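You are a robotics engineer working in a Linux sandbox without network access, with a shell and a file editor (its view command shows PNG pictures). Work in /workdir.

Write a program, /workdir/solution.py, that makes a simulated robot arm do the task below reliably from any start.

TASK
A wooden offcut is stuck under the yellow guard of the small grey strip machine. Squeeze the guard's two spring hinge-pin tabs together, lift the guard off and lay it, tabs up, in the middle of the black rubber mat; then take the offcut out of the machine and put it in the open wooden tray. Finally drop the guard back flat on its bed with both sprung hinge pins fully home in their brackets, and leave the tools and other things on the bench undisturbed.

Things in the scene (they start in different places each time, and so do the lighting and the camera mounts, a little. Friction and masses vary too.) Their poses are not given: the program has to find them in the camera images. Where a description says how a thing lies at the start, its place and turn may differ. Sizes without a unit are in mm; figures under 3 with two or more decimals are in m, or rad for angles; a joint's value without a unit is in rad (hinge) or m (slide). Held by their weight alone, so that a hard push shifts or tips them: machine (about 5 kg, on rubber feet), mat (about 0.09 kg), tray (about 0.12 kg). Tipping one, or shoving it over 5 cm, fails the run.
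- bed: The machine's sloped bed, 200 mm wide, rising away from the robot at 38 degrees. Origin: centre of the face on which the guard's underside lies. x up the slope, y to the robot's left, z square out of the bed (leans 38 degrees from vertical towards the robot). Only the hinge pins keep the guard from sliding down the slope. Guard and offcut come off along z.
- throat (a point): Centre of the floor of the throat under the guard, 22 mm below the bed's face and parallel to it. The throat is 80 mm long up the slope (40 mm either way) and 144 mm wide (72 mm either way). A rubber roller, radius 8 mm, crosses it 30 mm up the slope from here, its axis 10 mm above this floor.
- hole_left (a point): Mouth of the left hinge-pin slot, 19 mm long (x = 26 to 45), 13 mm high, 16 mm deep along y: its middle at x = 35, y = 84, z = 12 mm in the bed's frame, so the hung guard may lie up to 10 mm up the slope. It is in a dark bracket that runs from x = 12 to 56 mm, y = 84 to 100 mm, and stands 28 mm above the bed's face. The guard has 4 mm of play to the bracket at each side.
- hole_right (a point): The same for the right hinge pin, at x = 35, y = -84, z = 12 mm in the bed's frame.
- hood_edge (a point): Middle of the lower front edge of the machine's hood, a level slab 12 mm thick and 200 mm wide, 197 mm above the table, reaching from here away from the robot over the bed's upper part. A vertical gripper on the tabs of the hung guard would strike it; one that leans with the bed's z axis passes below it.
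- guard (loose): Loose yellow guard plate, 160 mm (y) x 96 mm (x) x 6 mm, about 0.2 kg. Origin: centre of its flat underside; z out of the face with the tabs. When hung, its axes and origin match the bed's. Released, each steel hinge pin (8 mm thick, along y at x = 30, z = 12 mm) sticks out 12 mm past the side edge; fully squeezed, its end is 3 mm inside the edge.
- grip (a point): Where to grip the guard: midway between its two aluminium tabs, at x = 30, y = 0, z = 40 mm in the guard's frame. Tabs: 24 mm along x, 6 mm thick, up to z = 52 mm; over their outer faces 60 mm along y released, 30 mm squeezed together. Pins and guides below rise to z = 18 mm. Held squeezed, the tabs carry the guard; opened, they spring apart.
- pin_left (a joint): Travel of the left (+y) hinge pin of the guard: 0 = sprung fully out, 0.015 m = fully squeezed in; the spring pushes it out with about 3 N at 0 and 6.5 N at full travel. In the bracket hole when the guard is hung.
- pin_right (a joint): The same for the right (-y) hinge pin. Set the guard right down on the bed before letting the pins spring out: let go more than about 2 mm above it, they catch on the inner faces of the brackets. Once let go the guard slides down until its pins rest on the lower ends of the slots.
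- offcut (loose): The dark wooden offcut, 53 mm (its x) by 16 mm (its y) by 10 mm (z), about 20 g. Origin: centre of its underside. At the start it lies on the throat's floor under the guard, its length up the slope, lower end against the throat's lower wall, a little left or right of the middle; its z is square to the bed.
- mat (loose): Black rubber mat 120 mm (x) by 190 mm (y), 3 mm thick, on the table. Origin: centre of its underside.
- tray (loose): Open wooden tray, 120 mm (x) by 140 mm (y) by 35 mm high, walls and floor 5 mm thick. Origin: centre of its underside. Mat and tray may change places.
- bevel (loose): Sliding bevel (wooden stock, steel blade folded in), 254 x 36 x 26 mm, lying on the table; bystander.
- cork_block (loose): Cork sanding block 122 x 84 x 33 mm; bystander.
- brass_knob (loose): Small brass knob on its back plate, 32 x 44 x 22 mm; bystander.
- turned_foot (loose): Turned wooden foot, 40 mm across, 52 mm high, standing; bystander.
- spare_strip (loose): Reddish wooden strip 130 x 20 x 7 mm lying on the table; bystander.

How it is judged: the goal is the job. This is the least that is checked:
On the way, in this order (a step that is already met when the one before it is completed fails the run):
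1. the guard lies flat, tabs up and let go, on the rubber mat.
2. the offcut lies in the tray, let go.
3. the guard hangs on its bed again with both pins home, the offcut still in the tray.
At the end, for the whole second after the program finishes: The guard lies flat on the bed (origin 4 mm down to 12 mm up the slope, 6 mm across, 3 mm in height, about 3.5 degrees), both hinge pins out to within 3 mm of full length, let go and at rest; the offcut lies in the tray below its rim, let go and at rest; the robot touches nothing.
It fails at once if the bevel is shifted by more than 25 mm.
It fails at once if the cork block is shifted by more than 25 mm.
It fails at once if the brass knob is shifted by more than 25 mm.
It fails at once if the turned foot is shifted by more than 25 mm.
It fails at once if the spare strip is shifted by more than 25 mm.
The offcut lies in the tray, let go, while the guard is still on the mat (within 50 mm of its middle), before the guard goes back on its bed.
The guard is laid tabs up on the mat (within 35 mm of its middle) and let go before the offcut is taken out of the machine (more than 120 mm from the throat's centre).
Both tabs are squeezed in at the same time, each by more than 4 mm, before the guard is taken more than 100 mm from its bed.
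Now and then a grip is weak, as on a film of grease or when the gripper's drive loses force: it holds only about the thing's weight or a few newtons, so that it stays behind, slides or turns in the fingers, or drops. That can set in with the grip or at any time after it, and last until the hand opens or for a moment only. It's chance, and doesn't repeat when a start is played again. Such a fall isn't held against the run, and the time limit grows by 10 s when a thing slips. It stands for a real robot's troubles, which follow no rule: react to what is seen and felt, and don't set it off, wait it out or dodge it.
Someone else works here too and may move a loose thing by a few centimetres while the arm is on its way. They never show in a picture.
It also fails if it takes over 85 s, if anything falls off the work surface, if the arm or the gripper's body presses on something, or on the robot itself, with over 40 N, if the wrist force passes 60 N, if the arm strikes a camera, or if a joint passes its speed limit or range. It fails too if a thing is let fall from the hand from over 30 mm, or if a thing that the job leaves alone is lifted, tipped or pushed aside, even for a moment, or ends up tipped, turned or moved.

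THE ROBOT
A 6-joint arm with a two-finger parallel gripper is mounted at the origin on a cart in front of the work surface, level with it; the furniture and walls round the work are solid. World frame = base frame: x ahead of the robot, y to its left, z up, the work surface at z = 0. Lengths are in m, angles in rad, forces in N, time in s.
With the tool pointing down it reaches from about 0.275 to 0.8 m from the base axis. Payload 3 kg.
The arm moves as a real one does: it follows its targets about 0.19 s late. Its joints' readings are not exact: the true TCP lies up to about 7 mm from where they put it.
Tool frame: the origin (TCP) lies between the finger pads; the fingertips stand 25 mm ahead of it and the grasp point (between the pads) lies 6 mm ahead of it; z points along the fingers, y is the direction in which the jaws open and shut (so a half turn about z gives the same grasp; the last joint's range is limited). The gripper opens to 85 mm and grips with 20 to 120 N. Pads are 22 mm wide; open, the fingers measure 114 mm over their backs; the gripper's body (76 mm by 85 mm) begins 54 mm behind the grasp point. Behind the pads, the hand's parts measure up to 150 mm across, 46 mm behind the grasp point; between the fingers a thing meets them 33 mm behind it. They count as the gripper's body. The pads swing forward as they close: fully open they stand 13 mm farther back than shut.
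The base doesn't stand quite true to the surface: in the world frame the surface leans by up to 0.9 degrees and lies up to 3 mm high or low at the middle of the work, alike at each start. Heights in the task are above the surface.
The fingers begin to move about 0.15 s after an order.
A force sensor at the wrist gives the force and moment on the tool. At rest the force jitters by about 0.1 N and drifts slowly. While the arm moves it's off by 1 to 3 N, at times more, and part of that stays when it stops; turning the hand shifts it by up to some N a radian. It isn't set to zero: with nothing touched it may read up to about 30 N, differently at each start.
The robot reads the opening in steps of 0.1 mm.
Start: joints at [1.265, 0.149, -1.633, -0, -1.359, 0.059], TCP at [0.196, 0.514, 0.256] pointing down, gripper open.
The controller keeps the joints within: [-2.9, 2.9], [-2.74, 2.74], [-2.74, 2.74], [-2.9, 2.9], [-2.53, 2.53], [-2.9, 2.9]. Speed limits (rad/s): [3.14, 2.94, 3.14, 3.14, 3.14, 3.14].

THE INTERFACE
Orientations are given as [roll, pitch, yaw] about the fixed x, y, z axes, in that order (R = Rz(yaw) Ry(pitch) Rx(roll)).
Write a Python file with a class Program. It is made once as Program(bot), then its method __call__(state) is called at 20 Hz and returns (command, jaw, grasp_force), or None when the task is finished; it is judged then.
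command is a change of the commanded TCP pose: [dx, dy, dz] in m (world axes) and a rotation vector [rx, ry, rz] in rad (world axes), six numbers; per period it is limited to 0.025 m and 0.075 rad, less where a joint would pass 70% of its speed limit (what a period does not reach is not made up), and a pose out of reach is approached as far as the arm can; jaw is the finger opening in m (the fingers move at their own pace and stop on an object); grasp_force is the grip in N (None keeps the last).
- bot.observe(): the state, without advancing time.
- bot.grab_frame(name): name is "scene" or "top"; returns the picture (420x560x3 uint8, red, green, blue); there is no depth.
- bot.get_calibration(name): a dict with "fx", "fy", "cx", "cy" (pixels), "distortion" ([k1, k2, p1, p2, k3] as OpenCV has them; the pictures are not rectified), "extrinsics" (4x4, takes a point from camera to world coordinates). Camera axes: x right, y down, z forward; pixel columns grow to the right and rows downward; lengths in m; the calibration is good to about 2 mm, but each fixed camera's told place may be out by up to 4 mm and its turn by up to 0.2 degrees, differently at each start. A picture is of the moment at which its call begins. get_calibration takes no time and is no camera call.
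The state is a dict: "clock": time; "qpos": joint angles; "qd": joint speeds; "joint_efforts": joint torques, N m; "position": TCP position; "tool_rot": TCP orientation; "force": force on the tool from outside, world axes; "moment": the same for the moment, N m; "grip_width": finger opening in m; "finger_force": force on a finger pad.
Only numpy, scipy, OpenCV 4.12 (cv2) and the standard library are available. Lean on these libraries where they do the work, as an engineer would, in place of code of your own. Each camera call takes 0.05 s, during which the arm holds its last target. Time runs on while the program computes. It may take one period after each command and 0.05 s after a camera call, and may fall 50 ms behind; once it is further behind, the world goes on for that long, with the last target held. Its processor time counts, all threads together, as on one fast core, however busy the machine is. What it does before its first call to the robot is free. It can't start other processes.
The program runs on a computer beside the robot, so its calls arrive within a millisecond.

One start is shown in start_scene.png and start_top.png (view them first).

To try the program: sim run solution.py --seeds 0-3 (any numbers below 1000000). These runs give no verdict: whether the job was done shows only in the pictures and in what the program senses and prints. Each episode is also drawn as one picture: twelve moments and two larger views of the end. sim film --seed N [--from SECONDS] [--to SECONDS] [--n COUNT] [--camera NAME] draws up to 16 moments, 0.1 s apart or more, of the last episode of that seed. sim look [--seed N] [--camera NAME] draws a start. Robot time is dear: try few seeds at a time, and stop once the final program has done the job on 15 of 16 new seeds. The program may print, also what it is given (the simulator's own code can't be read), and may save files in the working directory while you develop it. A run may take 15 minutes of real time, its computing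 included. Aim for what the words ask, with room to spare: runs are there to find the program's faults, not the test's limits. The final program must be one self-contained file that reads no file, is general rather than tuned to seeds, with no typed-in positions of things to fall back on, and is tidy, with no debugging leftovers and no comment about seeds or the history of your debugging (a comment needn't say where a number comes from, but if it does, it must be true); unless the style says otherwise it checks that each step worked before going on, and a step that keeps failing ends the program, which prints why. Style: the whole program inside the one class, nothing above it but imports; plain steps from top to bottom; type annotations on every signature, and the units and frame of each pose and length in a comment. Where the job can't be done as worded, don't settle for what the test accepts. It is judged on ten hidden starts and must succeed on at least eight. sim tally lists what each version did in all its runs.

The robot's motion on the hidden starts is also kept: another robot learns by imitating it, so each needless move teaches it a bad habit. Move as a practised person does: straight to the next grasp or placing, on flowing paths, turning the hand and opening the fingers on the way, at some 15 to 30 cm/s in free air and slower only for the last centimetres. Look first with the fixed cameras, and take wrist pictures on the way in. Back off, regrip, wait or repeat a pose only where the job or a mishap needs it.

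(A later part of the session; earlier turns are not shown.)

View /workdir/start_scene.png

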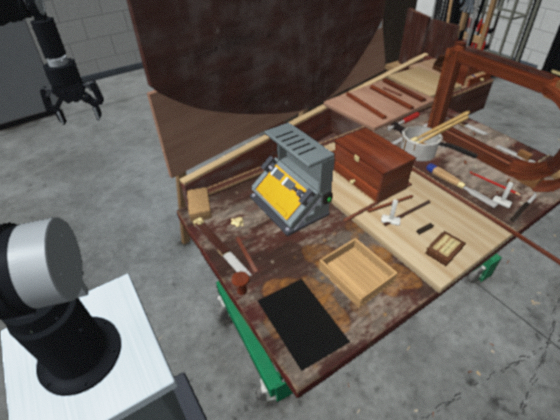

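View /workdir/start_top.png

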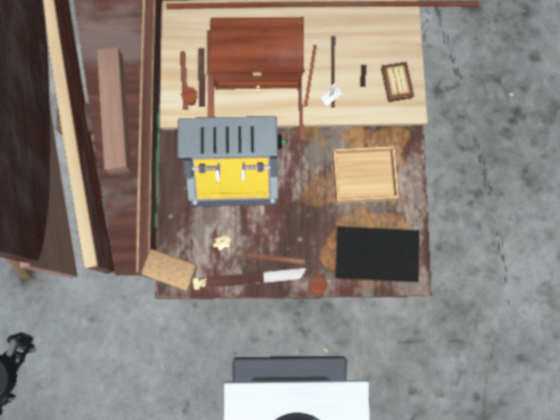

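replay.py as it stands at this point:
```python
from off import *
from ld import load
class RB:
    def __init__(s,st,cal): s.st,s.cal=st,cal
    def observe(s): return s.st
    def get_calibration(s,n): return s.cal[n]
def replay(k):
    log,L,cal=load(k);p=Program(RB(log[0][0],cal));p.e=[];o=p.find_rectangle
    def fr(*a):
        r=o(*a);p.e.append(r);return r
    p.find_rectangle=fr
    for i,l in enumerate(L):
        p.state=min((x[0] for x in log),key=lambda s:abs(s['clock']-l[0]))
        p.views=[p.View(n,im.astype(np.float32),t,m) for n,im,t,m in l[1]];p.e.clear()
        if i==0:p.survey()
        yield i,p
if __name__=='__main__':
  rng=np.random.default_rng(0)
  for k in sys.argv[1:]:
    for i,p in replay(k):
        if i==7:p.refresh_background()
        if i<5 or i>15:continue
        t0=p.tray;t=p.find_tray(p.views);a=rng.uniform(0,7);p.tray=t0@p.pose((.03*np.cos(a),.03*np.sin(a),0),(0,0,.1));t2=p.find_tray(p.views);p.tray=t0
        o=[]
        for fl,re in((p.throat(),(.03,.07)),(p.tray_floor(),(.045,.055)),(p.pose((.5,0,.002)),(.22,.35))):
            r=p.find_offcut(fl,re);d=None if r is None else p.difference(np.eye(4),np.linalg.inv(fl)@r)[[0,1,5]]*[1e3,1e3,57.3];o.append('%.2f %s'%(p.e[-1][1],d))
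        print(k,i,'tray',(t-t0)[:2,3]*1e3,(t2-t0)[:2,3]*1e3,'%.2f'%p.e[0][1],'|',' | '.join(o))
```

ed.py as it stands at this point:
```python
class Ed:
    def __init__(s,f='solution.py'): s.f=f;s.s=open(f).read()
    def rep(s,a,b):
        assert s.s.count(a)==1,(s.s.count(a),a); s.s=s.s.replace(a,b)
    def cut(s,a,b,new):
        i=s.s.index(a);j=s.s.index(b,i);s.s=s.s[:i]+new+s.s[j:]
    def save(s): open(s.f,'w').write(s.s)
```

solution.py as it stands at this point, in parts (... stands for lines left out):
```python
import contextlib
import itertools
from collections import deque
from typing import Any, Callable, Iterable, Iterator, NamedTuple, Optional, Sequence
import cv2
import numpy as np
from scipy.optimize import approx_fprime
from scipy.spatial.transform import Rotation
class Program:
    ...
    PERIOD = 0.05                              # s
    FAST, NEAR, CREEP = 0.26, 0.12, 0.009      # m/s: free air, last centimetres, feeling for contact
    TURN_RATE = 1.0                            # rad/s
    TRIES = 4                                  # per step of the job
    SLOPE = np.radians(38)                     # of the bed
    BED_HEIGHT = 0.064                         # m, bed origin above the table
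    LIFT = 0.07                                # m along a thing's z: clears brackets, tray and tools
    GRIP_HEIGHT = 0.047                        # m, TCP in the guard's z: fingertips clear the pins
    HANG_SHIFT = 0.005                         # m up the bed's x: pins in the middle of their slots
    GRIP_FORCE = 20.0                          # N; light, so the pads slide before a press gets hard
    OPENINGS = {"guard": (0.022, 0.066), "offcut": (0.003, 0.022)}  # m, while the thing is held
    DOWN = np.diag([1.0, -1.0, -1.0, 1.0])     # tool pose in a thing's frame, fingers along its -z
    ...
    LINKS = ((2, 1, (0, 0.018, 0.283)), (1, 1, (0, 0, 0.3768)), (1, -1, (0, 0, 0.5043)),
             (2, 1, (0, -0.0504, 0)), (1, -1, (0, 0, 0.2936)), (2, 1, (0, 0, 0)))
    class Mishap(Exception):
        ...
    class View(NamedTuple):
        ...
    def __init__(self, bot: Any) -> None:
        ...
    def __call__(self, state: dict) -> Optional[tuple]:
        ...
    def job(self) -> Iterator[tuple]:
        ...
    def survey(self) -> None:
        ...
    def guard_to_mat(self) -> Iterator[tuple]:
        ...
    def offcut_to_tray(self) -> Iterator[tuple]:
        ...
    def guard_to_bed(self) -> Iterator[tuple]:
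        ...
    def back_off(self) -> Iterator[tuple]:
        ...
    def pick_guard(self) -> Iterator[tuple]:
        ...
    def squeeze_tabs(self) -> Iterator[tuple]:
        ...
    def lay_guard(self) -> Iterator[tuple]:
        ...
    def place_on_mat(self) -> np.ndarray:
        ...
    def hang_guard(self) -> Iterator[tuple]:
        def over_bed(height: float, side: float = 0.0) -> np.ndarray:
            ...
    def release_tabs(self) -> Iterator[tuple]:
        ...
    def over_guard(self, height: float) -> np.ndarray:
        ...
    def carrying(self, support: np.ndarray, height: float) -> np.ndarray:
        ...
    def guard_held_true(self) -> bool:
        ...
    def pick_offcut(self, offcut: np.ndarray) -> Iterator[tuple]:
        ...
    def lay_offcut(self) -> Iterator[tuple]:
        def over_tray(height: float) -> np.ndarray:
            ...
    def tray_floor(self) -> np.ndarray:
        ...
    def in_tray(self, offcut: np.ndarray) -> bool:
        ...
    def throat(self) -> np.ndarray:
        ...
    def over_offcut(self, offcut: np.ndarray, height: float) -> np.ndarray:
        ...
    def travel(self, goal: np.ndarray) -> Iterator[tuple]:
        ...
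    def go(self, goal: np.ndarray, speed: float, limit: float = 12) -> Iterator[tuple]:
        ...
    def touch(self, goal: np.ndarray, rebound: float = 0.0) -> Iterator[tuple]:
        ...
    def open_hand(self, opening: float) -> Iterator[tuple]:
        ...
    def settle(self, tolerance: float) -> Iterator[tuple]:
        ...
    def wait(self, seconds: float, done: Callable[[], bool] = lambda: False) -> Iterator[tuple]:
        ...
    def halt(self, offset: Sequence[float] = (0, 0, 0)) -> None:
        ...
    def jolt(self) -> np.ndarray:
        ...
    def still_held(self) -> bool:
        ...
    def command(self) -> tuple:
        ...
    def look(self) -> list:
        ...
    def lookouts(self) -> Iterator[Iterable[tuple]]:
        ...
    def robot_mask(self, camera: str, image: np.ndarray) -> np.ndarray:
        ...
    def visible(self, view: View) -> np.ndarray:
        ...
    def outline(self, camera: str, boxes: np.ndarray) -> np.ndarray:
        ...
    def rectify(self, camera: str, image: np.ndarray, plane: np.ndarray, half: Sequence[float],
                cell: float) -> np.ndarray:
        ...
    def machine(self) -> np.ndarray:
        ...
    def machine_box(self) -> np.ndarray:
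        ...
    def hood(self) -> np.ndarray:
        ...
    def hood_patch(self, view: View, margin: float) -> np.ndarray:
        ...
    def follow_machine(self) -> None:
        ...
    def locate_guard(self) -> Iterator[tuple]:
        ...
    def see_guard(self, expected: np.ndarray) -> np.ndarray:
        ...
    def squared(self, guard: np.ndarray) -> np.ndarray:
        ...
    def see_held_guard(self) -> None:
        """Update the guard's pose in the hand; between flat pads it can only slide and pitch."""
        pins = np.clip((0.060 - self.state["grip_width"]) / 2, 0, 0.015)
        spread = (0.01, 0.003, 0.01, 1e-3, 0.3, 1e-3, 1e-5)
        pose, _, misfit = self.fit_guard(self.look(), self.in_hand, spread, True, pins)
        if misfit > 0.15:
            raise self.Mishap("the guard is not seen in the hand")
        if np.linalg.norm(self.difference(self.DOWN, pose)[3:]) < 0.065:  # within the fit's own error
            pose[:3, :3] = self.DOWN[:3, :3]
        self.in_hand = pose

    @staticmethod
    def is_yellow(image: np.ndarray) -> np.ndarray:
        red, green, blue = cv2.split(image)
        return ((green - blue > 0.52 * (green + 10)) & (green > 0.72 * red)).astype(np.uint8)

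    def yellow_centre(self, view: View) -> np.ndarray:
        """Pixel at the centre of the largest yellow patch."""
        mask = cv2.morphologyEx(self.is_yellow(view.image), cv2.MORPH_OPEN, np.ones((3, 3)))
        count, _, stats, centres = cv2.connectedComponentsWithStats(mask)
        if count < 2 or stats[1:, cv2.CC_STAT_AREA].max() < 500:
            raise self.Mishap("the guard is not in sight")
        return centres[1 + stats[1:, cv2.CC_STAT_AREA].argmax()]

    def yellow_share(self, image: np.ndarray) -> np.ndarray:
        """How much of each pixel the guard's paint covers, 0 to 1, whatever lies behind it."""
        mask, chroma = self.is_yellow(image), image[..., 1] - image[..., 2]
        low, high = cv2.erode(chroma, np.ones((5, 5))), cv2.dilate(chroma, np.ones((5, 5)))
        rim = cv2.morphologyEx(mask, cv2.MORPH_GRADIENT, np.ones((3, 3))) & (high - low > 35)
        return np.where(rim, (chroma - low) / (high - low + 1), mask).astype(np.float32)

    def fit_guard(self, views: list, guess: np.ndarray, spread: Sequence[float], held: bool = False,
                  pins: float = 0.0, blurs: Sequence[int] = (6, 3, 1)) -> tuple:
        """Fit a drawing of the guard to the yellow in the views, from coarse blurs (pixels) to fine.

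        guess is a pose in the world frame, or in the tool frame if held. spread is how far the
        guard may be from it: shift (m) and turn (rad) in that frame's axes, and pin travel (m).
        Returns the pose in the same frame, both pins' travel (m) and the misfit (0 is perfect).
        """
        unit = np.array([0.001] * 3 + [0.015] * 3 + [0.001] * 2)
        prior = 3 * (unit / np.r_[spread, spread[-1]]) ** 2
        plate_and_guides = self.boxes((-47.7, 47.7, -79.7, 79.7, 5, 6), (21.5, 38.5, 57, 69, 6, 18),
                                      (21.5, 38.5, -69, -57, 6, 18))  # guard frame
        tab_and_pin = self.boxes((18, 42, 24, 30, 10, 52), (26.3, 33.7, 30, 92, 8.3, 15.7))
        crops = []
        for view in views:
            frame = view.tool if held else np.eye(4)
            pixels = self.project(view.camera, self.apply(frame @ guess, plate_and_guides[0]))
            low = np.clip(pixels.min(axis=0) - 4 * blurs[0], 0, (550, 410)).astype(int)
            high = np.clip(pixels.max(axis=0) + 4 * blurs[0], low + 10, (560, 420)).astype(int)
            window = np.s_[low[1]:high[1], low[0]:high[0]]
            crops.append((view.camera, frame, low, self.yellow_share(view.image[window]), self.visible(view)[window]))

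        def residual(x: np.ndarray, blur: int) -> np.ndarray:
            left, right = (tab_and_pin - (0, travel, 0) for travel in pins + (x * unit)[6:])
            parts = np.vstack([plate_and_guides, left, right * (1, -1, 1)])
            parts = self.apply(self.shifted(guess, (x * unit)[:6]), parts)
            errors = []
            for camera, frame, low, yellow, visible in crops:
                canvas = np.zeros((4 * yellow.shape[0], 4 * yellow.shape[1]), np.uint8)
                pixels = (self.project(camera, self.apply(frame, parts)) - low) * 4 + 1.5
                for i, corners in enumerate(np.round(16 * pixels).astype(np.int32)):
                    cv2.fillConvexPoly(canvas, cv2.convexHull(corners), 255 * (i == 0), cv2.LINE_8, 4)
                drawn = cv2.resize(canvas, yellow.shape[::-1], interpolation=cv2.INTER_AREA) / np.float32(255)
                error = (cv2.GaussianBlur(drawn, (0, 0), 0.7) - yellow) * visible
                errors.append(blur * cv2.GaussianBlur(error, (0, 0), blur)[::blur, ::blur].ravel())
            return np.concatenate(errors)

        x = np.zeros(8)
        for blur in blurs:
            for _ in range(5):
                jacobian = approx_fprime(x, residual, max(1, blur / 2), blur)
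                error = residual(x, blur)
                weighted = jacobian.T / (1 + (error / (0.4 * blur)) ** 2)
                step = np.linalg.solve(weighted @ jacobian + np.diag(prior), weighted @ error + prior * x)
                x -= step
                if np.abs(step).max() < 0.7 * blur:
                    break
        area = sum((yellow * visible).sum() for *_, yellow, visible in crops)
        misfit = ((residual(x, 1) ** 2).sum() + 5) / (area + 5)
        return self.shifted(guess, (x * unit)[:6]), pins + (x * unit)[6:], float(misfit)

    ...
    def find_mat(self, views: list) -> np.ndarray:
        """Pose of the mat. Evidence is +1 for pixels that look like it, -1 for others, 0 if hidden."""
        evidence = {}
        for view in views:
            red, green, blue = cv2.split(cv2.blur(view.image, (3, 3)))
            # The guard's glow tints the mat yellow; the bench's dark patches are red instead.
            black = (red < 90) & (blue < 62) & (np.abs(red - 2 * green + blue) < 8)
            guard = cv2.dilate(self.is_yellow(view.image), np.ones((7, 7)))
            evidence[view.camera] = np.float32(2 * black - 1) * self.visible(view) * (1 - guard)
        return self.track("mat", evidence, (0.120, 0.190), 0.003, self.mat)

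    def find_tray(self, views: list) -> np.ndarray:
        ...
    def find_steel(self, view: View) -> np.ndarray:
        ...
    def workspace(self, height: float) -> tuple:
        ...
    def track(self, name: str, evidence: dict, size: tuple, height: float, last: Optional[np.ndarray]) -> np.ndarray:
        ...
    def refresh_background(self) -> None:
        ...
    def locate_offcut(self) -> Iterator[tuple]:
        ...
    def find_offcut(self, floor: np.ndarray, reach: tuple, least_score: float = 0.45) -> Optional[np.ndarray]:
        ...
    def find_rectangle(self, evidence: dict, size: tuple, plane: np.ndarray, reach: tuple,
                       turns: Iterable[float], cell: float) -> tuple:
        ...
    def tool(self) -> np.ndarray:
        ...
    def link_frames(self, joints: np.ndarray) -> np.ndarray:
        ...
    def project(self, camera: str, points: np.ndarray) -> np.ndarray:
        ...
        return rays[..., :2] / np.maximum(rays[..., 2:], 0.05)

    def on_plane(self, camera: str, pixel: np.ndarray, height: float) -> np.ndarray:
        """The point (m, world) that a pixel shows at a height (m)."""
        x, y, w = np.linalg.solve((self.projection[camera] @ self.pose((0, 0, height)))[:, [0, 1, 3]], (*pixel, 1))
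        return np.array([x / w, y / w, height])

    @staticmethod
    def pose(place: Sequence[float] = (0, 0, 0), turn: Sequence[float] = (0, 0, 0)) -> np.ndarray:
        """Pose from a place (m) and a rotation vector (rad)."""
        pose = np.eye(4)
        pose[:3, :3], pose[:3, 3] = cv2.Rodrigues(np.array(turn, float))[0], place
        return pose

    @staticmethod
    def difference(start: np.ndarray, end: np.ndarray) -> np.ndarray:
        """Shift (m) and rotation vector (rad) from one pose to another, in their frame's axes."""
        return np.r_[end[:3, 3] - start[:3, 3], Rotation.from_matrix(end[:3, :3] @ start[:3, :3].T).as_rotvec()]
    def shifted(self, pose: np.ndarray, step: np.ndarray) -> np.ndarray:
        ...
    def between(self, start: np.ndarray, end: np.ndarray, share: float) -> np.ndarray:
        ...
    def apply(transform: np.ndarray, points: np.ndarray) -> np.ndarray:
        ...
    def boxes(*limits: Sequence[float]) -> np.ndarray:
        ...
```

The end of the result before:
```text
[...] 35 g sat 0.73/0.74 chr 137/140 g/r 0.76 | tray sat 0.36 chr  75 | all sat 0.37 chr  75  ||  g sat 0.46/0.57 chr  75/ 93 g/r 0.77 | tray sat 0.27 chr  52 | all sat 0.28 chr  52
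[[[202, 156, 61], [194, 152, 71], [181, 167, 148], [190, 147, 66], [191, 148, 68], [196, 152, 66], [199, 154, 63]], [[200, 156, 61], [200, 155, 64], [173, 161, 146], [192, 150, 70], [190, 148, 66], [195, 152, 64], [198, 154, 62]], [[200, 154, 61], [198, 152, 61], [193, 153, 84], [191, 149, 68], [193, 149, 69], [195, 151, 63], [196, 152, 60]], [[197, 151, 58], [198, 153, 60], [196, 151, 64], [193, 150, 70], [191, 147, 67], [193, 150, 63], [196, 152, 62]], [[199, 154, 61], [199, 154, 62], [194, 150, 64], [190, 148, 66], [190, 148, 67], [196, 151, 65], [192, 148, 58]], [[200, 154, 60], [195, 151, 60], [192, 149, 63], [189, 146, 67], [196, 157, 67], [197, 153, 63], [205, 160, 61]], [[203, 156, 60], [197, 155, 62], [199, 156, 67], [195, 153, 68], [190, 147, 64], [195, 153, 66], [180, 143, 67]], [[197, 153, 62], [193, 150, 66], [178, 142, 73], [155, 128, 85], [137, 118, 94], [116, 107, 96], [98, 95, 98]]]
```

```bash
cd /workdir && cat > t8.py <<'E'
from replay import *
H={c:[np.zeros((100,100)),np.zeros((100,100))] for c in('scene','top')}
for k in list(range(10,34))+[35]:
    log,L,cal=load(k);p=Program(RB(log[0][0],cal))
    for l in L:
        for n,im,t,m in l[1]:
            im=im.astype(np.float32);r,g,b=cv2.split(im)
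            y=p.is_yellow(im);c,lab,st,_=cv2.connectedComponentsWithStats(cv2.morphologyEx(y,cv2.MORPH_OPEN,np.ones((3,3))))
            big=np.isin(lab,[i for i in range(1,c) if st[i,4]>25]).astype(np.uint8)
            ws=p.outline(n,p.boxes((300,760,-380,380,0,150)))
            ins=cv2.erode(cv2.morphologyEx(big,cv2.MORPH_CLOSE,np.ones((3,3))),np.ones((3,3)))>0;out=(cv2.dilate(big,np.ones((11,11)))==0)&(ws>0)
            s=(g-b)/(g+10);h=g/(r+1e-3)
            for j,mk in enumerate((ins,out)): H[n][j]+=np.histogram2d(h[mk],s[mk],100,[[.5,1],[0,1]])[0]
T=[]
for n in H:
    im=np.zeros((100,100,3));im[...,1]=np.log1p(H[n][0])*22;im[...,2]=np.log1p(H[n][1])*22
    im=cv2.resize(im.clip(0,255).astype(np.uint8),None,fx=6,fy=6,interpolation=0)
    for x in range(1,10): cv2.line(im,(x*60,0),(x*60,600),(90,60,60));cv2.putText(im,'%.1f'%(x/10),(x*60,12),0,.4,(255,255,255));cv2.line(im,(0,x*60),(600,x*60),(90,60,60));cv2.putText(im,'%.2f'%(.5+x/20),(0,x*60),0,.4,(255,255,255))
    T.append(im)
cv2.imwrite('z.png',np.hstack(T))
E
python3 t8.py
```

View /workdir/z.png

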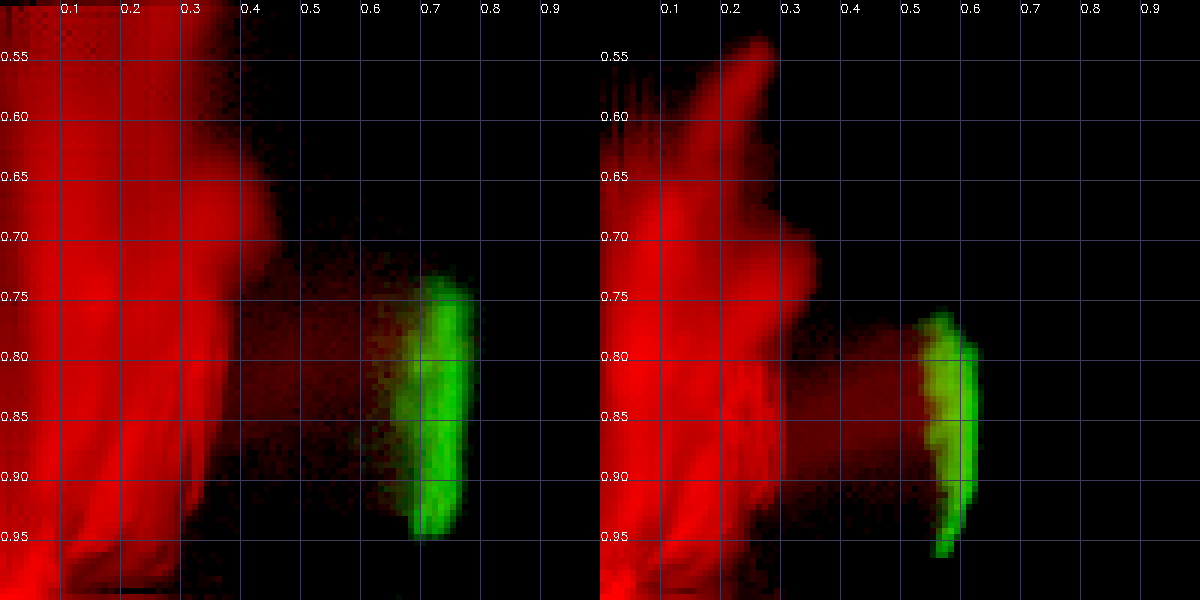

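```bash
cd /workdir && cp solution.py old.py && python3 - <<'E'
from ed import Ed
e=Ed()
e.rep('''    @staticmethod
    def is_yellow(image: np.ndarray) -> np.ndarray:
        red, green, blue = cv2.split(image)
        return ((green - blue > 0.52 * (green + 10)) & (green > 0.72 * red)).astype(np.uint8)
''','''    @staticmethod
    def is_yellow(camera: str, image: np.ndarray) -> np.ndarray:
        red, green, blue = cv2.split(image)
        saturation = {"scene": 0.53, "top": 0.42}[camera]  # the top camera's colours are paler
        return ((green - blue > saturation * (green + 10)) & (green > 0.66 * red)).astype(np.uint8)
''')
e.rep("cv2.morphologyEx(self.is_yellow(view.image), cv2","cv2.morphologyEx(self.is_yellow(view.camera, view.image), cv2")
e.rep("cv2.dilate(self.is_yellow(view.image)","cv2.dilate(self.is_yellow(view.camera, view.image)")
e.rep("def yellow_share(self, image","def yellow_share(self, camera: str, image")
e.rep("self.is_yellow(image), image","self.is_yellow(camera, image), image")
e.rep("""            crops.append((view.camera, frame, low, self.yellow_share(view.image[window]), self.visible(view)[window]))
""","""            yellow = self.yellow_share(view.camera, view.image[window])
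            crops.append((view.camera, frame, low, yellow, self.visible(view)[window]))
""")
e.save()
E
awk 'length>120' solution.py
cat > t9.py <<'E'
from replay import *
import old
def run(C,k):
    log,L,cal=load(k);p=C(RB(log[0][0],cal));mis=[];f=p.fit_guard;out=[]
    def g(*a,**kw):
        r=f(*a,**kw);mis.append(r[2]);out.append(r);return r
    p.fit_guard=g
    def at(i):
        l=L[i];p.state=min((x[0] for x in log),key=lambda s:abs(s['clock']-l[0]));p.views=[p.View(n,im.astype(np.float32),t,m) for n,im,t,m in l[1]]
    at(0)
    try:p.survey()
    except Exception as e: return None,mis,out
    if len(L)>10:
        for i in (2,4,len(L)-4):
            at(i);p.in_hand=p.pose((-.03,0,.05))@p.DOWN
            try:p.see_held_guard()
            except Exception: pass
        at(-1);p.fit_guard(p.views,p.bed,(.003,)*3+(.03,)*3+(.01,),blurs=(2,1))
    return p,mis,out
for k in list(range(12,25))+[30,31,32,34,35]:
    a,ma,oa=run(old.Program,k);b,mb,ob=run(Program,k)
    print(k,'mis',np.array(ma)*1e3,np.array(mb)*1e3)
    if a: print('    bed',b.difference(a.bed,b.bed)*([1e3]*3+[57]*3),*[np.r_[(x[0][:3,3])*1e3,b.difference(b.DOWN,x[0])[4]*57] for x in (oa[-2],ob[-2])],'pins',oa[-1][1]*1e3,ob[-1][1]*1e3)
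E
python3 t9.py
```

```text
12 mis [     7.5      5.4      7.5      9.5     56.2    818.5 576051.5] [     5.       5.7      4.3      5.8    148.8    850.8 585337.8]
    bed [-0.2  0.   0.  -0.   0.   0.1] [-46.1   7.2 109.7 -48.5] [-49.3   7.2  98.8 -53.1] pins [11.4 -3.9] [11.9 -3.4]
13 mis [  8.    5.6   7.9   7.9 199.2  12.3  10.7] [  4.5   5.6   4.1   6.  199.8  11.7   8.2]
    bed [-0.2  0.1  0.   0.   0.   0. ] [-28.6  -3.4  51.    0. ] [-28.7  -3.4  51.1   0. ] pins [-0.2  0.2] [-0.2  0.2]
14 mis [     9.2      7.5      8.7      8.8      6.2  10034.1 638916.8] [     5.       8.       5.       6.1      6.    9685.8 645719.9]
    bed [-0.1  0.1  0.  -0.   0.  -0.1] [-29.8  -0.8  43.8  88.7] [-31.3  -0.6  43.4  88.4] pins [9.2 8.1] [9.7 6.6]
15 mis [10.4 10.7 10.   7.3  4.2 12.2 12.6] [ 5.5 10.4  5.1  5.9  3.7 11.7  9.7]
    bed [-0.2  0.   0.  -0.   0.  -0. ] [-27.1  -0.1  49.3   0. ] [-27.3  -0.2  49.7   0. ] pins [ 0.4 -0.2] [ 0.2 -0. ]
16 mis [43.7  7.5 13.9 19.5  8.1 14.2  9.9] [21.2  7.4  7.2  8.9  6.5 14.5  6.1]
    bed [-0.3 -0.   0.  -0.   0.   0.1] [-29.4  -3.2  57.2   0. ] [-29.3  -3.3  56.9   0. ] pins [-0.2  0.1] [-0.1  0.2]
17 mis [10.6  9.   8.3 10.3  3.7 13.7  6.8] [ 6.   9.   5.3  7.5  4.  16.3  5.4]
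    bed [-0.2 -0.  -0.   0.   0.   0. ] [-28.9  -1.1  54.6   0. ] [-28.8  -0.8  53.3   0. ] pins [-0.3  0.4] [-0.3  0.1]
18 mis [8.7 9.1 8.2 7.2 5.3 9.  7.7] [4.4 9.3 4.4 6.2 5.1 8.  6.2]
    bed [-0.   0.1  0.   0.   0.  -0.1] [-28.3  -4.8  51.8   0. ] [-28.5  -5.   52.2   0. ] pins [-0.3  0.2] [-0.4  0.3]
19 mis [ 9.   6.2  7.4 12.3  9.4 12.  11.1] [ 4.5  6.5  4.1  9.4  8.6 13.6  8.7]
    bed [-0.1  0.   0.   0.   0.   0. ] [-28.1  -0.7  52.9   0. ] [-28.4  -0.6  52.6   0. ] pins [-0.2  0.4] [-0.4  0.5]
20 mis [6.6 6.8 6.4 9.  7.5 9.9 9.1] [4.6 7.  4.1 4.9 5.9 9.6 7.8]
    bed [-0.2 -0.1  0.  -0.   0.   0.1] [-27.8   1.1  51.3   0. ] [-28.2   1.3  50.2   0. ] pins [-0.4  0.3] [-0.3  0.3]
21 mis [13.3  9.2 12.1 14.5 11.  12.6 11.4] [ 5.9  9.3  5.5 11.5 11.7 11.8  7.8]
    bed [-0.2 -0.2  0.   0.   0.   0. ] [-28.3  -2.3  52.8   0. ] [-28.5  -2.5  52.7   0. ] pins [0.3 0.4] [0.2 0.3]
22 mis [14.2 11.   9.3  9.   7.9 13.6  6. ] [ 8.5 10.5  6.   5.6  7.9 15.3  5. ]
    bed [-0.1 -0.   0.   0.   0.   0.1] [-28.   -2.7  54.2   0. ] [-27.8  -2.4  54.1   0. ] pins [-0.5  0.5] [-0.5  0.4]
23 mis [23.   7.7 11.  12.1  7.8 12.3  8.9] [12.3  7.5  5.8  9.8  7.2 12.4  6.1]
    bed [-0.2  0.1  0.   0.   0.   0.1] [-27.9  -3.3  53.2   0. ] [-27.9  -3.3  53.1   0. ] pins [0.3 0. ] [0.1 0. ]
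24 mis [38.7  6.3  9.3  9.8  7.4 11.   4.9] [23.7  6.2  5.   5.5  5.9 12.2  3.5]
    bed [-0.1  0.   0.  -0.   0.   0.1] [-28.5   2.1  53.7   0. ] [-28.5   2.1  54.    0. ] pins [-0.1  0.4] [-0.3  0.7]
30 mis [14.5  6.9  9.4 10.6  6.3 13.8  9.3] [ 7.   6.7  5.2  7.3  5.9 14.9  6.5]
    bed [-0.2  0.  -0.   0.   0.   0.1] [-29.1   0.3  53.3   0. ] [-29.1   0.6  52.8   0. ] pins [-0.3  0.6] [-0.2  0.3]
31 mis [20.7  8.8 17.3 24.2  7.9 16.9 18. ] [ 6.4  8.7  6.3  9.8  8.5  9.9 10.4]
    bed [-0.2 -0.1  0.  -0.   0.  -0.1] [-29.8   2.5  51.1   0. ] [-29.9   2.6  51.    0. ] pins [0.1 0.6] [0.1 0.4]
32 mis [ 9.9  9.7  9.2  9.4  6.2 11.1  7. ] [ 6.4  9.5  5.3  8.2  5.8 11.6  4.9]
    bed [-0.1 -0.   0.   0.   0.   0. ] [-27.7   0.6  52.    0. ] [-27.8   0.6  52.5   0. ] pins [ 0.3 -0. ] [0.4 0.1]
34 mis [ 7.3  6.7  7.  11.4  7.  14.   7.7] [ 5.2  6.8  4.6 10.7  6.7 16.7  6.2]
    bed [-0.2  0.   0.   0.   0.  -0. ] [-29.3  -0.3  53.4   0. ] [-29.4  -0.   52.4  -4.2] pins [-0.5  0.5] [-0.5  0.6]
35 mis [131.3   7.4 111.8] [5.8 7.2 4.8]
```

```bash
cd /workdir && cat > t9.py <<'E'
from replay import *
import old
def run(C,k):
    log,L,cal=load(k);p=C(RB(log[0][0],cal));f=p.fit_guard;out=[]
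    def g(*a,**kw):
        r=f(*a,**kw);out.append(p.difference(p.DOWN,r[0])[4]*57.3);return r
    def at(i):
        l=L[i];p.state=min((x[0] for x in log),key=lambda s:abs(s['clock']-l[0]));p.views=[p.View(n,im.astype(np.float32),t,m) for n,im,t,m in l[1]]
    at(0);p.survey();p.fit_guard=g
    for i in (3,4,5,len(L)-4,len(L)-3):
        at(i);p.in_hand=p.pose((-.03,0,.05))@p.DOWN
        try:p.see_held_guard()
        except Exception: pass
    return np.array(out)
for k in list(range(15,27))+[31,32,34]:
    print(k,run(old.Program,k),run(Program,k))
E
python3 t9.py
```

```text
15 [-0.   2.   1.6 -0.7  1.4] [ 0.2  1.3 -0.4 -0.7  0.7]
16 [ 1.8  2.5  3.1 -0.8  1.8] [ 1.3  2.4  3.4 -1.5  1.7]
17 [ 0.3  0.8  0.6 -1.1  1.6] [ 0.5  0.5  1.6 -2.   1.8]
18 [ 0.9  2.   3.1 -1.3  2.1] [ 0.9  1.9  3.3 -1.5  1.1]
19 [ 2.2  2.7  3.  -1.   1.4] [ 1.9  3.   3.4 -2.3  1.3]
20 [2.1 2.5 2.9 1.2 3. ] [ 1.6  2.1  3.3 -1.1  2.1]
21 [ 1.6  2.3  3.  -0.6  1.6] [ 1.5  1.7  2.5 -1.4  2. ]
22 [ 1.4  2.3  1.3 -3.3 -0.5] [ 1.2  2.5  0.8 -3.6 -0.3]
23 [ 1.6  1.7  2.6 -0.2  1.9] [ 0.9  1.8  2.5 -0.6  1.9]
24 [ 2.2  2.6  2.2 -0.7  1.2] [ 1.3  2.5  2.1 -0.8  2.1]
25 [0.9 0.8 1.7 0.6 1.8] [ 0.9  0.4  1.3 -1.3  1.4]
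26 [-0.2  1.6  1.3 -0.3  2.7] [ 0.1  0.9  1.8 -1.   2.6]
31 [-0.   2.   1.8  1.2  2. ] [ 1.7  3.   2.3 -0.4  1.8]
32 [ 0.8  0.2  0.2 -3.2 -1.2] [ 0.7  0.5  0.1 -3.4 -0.1]
34 [ 2.6  3.1  3.7 -2.1  1.3] [ 2.4  3.2  3.1 -4.2  1.2]
```

```bash
cd /workdir && sed -i 's/\[3:\]) < 0.065:  # within/[3:]) < 0.085:  # within/' solution.py && grep -n "own error" solution.py && sim run solution.py --seeds 300 | grep -v drawn && sim run solution.py --seeds 400-407 | grep -v drawn; sim tally | tail -1
```

```text
608:        if np.linalg.norm(self.difference(self.DOWN, pose)[3:]) < 0.085:  # within the fit's own error
seed 300: ran (24.55 s)
  peaks (forces smoothed over 0.04 s; joint_speed as a share of its limit): {'wrist_N': 30.85, 'joint_speed': 0.32}; upsets: ['mat was moved 15 mm at 4.9 s']
  printed:
    Done: the offcut is in the tray and the guard hangs with both pins home.
1 run
seed 400: ran (25.0 s)
  peaks (forces smoothed over 0.04 s; joint_speed as a share of its limit): {'wrist_N': 30.03, 'joint_speed': 0.36}
  printed:
    Done: the offcut is in the tray and the guard hangs with both pins home.
seed 401: ran (25.8 s)
  peaks (forces smoothed over 0.04 s; joint_speed as a share of its limit): {'wrist_N': 38.32, 'joint_speed': 0.44}; upsets: ['mat was moved 19 mm at 5.1 s']
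  printed:
    Done: the offcut is in the tray and the guard hangs with both pins home.
seed 402: ran (25.65 s)
  peaks (forces smoothed over 0.04 s; joint_speed as a share of its limit): {'wrist_N': 32.23, 'joint_speed': 0.44}; upsets: ['mat was moved 20 mm at 4.6 s']
  printed:
    Done: the offcut is in the tray and the guard hangs with both pins home.
seed 403: ran (27.1 s)
  peaks (forces smoothed over 0.04 s; joint_speed as a share of its limit): {'wrist_N': 24.51, 'joint_speed': 0.49}; upsets: ['mat was moved 28 mm at 5.2 s']
  printed:
    Done: the offcut is in the tray and the guard hangs with both pins home.
seed 404: ran (25.15 s)
  peaks (forces smoothed over 0.04 s; joint_speed as a share of its limit): {'wrist_N': 41.45, 'joint_speed': 0.46}
  printed:
    Done: the offcut is in the tray and the guard hangs with both pins home.
seed 405: ran (24.85 s)
  peaks (forces smoothed over 0.04 s; joint_speed as a share of its limit): {'wrist_N': 40.01, 'joint_speed': 0.33}
  printed:
    Done: the offcut is in the tray and the guard hangs with both pins home.
seed 406: ran (26.8 s)
  peaks (forces smoothed over 0.04 s; joint_speed as a share of its limit): {'wrist_N': 34.84, 'joint_speed': 0.44}
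  printed:
    Done: the offcut is in the tray and the guard hangs with both pins home.
seed 407: ran (26.25 s)
  peaks (forces smoothed over 0.04 s; joint_speed as a share of its limit): {'wrist_N': 30.97, 'joint_speed': 0.47}
  printed:
    Done: the offcut is in the tray and the guard hangs with both pins home.
8 run
version 19, solution.py as it stands: 9 runs, on seeds 300,400-407; peak wrist force 42 N, highest fall 3 mm, largest shift of a thing to be left alone 0 mm
```

```bash
cd /workdir && sim run solution.py --seeds 408-415 | grep -v drawn; sim tally | tail -7; python3 - <<'E'
import cv2,glob,numpy as np
t=[]
for s in range(400,416):
    f=sorted(glob.glob('pics/film_*_%d.png'%s))[-1];c=cv2.imread(f)[790:1010,135:465].copy();cv2.putText(c,str(s),(5,18),0,.6,(255,255,255),2);t.append(cv2.resize(c,None,fx=1.35,fy=1.35,interpolation=cv2.INTER_CUBIC))
cv2.imwrite('z.png',np.vstack([np.hstack(t[i:i+4]) for i in range(0,16,4)]))
E
awk 'length>120' solution.py; grep -n -i "seed\|open(\|debug" solution.py; python3 -m pyflakes solution.py 2>&1 | head
```

View /workdir/z.png

```text
seed 408: ran (27.0 s)
  peaks (forces smoothed over 0.04 s; joint_speed as a share of its limit): {'wrist_N': 27.13, 'joint_speed': 0.5}; upsets: ['mat was moved 26 mm at 4.7 s']
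  printed:
    Done: the offcut is in the tray and the guard hangs with both pins home.
seed 409: ran (24.25 s)
  peaks (forces smoothed over 0.04 s; joint_speed as a share of its limit): {'wrist_N': 31.02, 'joint_speed': 0.32}
  printed:
    Done: the offcut is in the tray and the guard hangs with both pins home.
seed 410: ran (26.3 s, 0.05 s of it while the program computed)
  peaks (forces smoothed over 0.04 s; joint_speed as a share of its limit): {'wrist_N': 30.27, 'joint_speed': 0.47}
  printed:
    Done: the offcut is in the tray and the guard hangs with both pins home.
seed 411: ran (24.6 s)
  peaks (forces smoothed over 0.04 s; joint_speed as a share of its limit): {'wrist_N': 33.74, 'joint_speed': 0.39}; upsets: ['mat was moved 29 mm at 5.1 s']
  printed:
    Done: the offcut is in the tray and the guard hangs with both pins home.
seed 412: ran (26.65 s)
  peaks (forces smoothed over 0.04 s; joint_speed as a share of its limit): {'wrist_N': 34.01, 'joint_speed': 0.49}
  printed:
    Done: the offcut is in the tray and the guard hangs with both pins home.
seed 413: ran (25.7 s)
  peaks (forces smoothed over 0.04 s; joint_speed as a share of its limit): {'wrist_N': 30.11, 'joint_speed': 0.55}; upsets: ['mat was moved 29 mm at 5.4 s']
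  printed:
    Done: the offcut is in the tray and the guard hangs with both pins home.
seed 414: ran (30.02 s, 0.07 s of it while the program computed)
  peaks (forces smoothed over 0.04 s; joint_speed as a share of its limit): {'wrist_N': 30.85, 'joint_speed': 0.44}
  printed:
    Done: the offcut is in the tray and the guard hangs with both pins home.
seed 415: ran (25.15 s)
  peaks (forces smoothed over 0.04 s; joint_speed as a share of its limit): {'wrist_N': 28.1, 'joint_speed': 0.36}
  printed:
    Done: the offcut is in the tray and the guard hangs with both pins home.
8 run
version 13, dev.py: 1 runs, on seeds 100; peak wrist force 31 N, highest fall 1 mm, largest shift of a thing to be left alone 0 mm
version 14, dev.py: 1 runs, on seeds 110; peak wrist force 33 N, highest fall 2 mm, largest shift of a thing to be left alone 3 mm
version 15, solution.py: 10 runs, on seeds 100,110,200-207; peak wrist force 39 N, highest fall 3 mm, largest shift of a thing to be left alone 0 mm
version 16, dev.py: 1 runs, on seeds 200; peak wrist force 30 N, highest fall 2 mm, largest shift of a thing to be left alone 0 mm
version 17, dev.py: 2 runs, on seeds 200,300; peak wrist force 30 N, highest fall 2 mm, largest shift of a thing to be left alone 0 mm
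version 18, solution.py: 8 runs, on seeds 300-307; peak wrist force 41 N, highest fall 2 mm, largest shift of a thing to be left alone 0 mm
version 19, solution.py as it stands: 17 runs, on seeds 300,400-415; peak wrist force 42 N, highest fall 3 mm, largest shift of a thing to be left alone 0 mm
```

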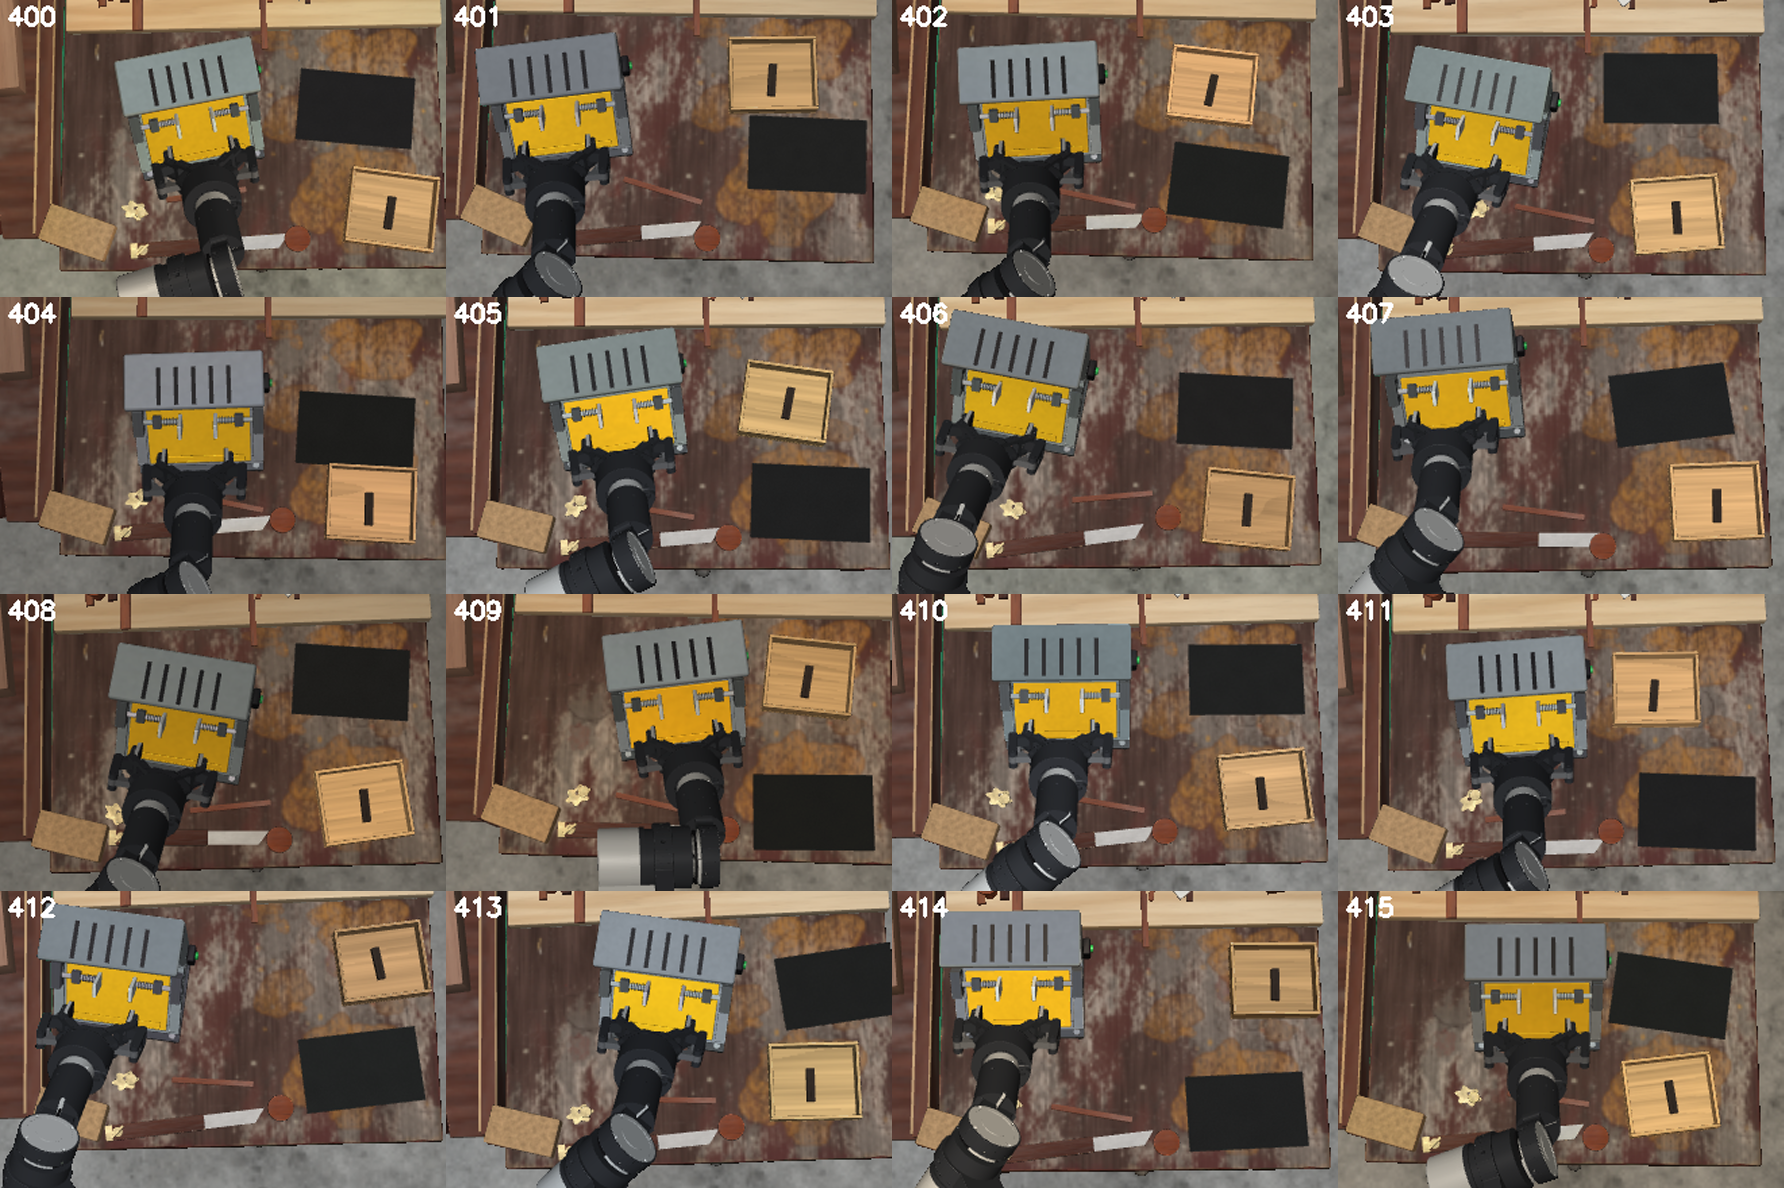

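```bash
cd /workdir && f=$(sim film --seed 414 --from 1.5 --to 28.5 --n 16 --camera scene | awk '{print $2}'); cp $f z.png; echo $f
```

View /workdir/z.png

```text
/workdir/pics/part_5_414.png
```

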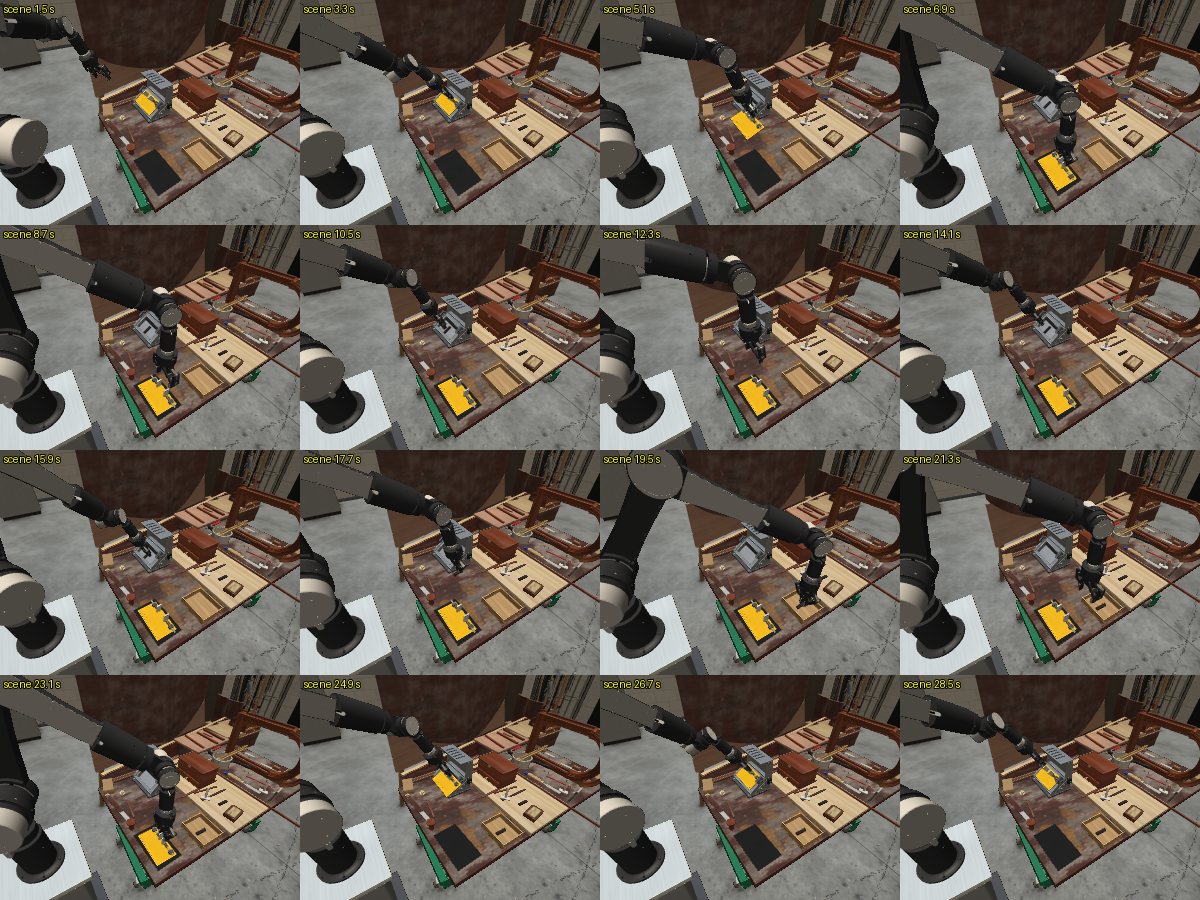

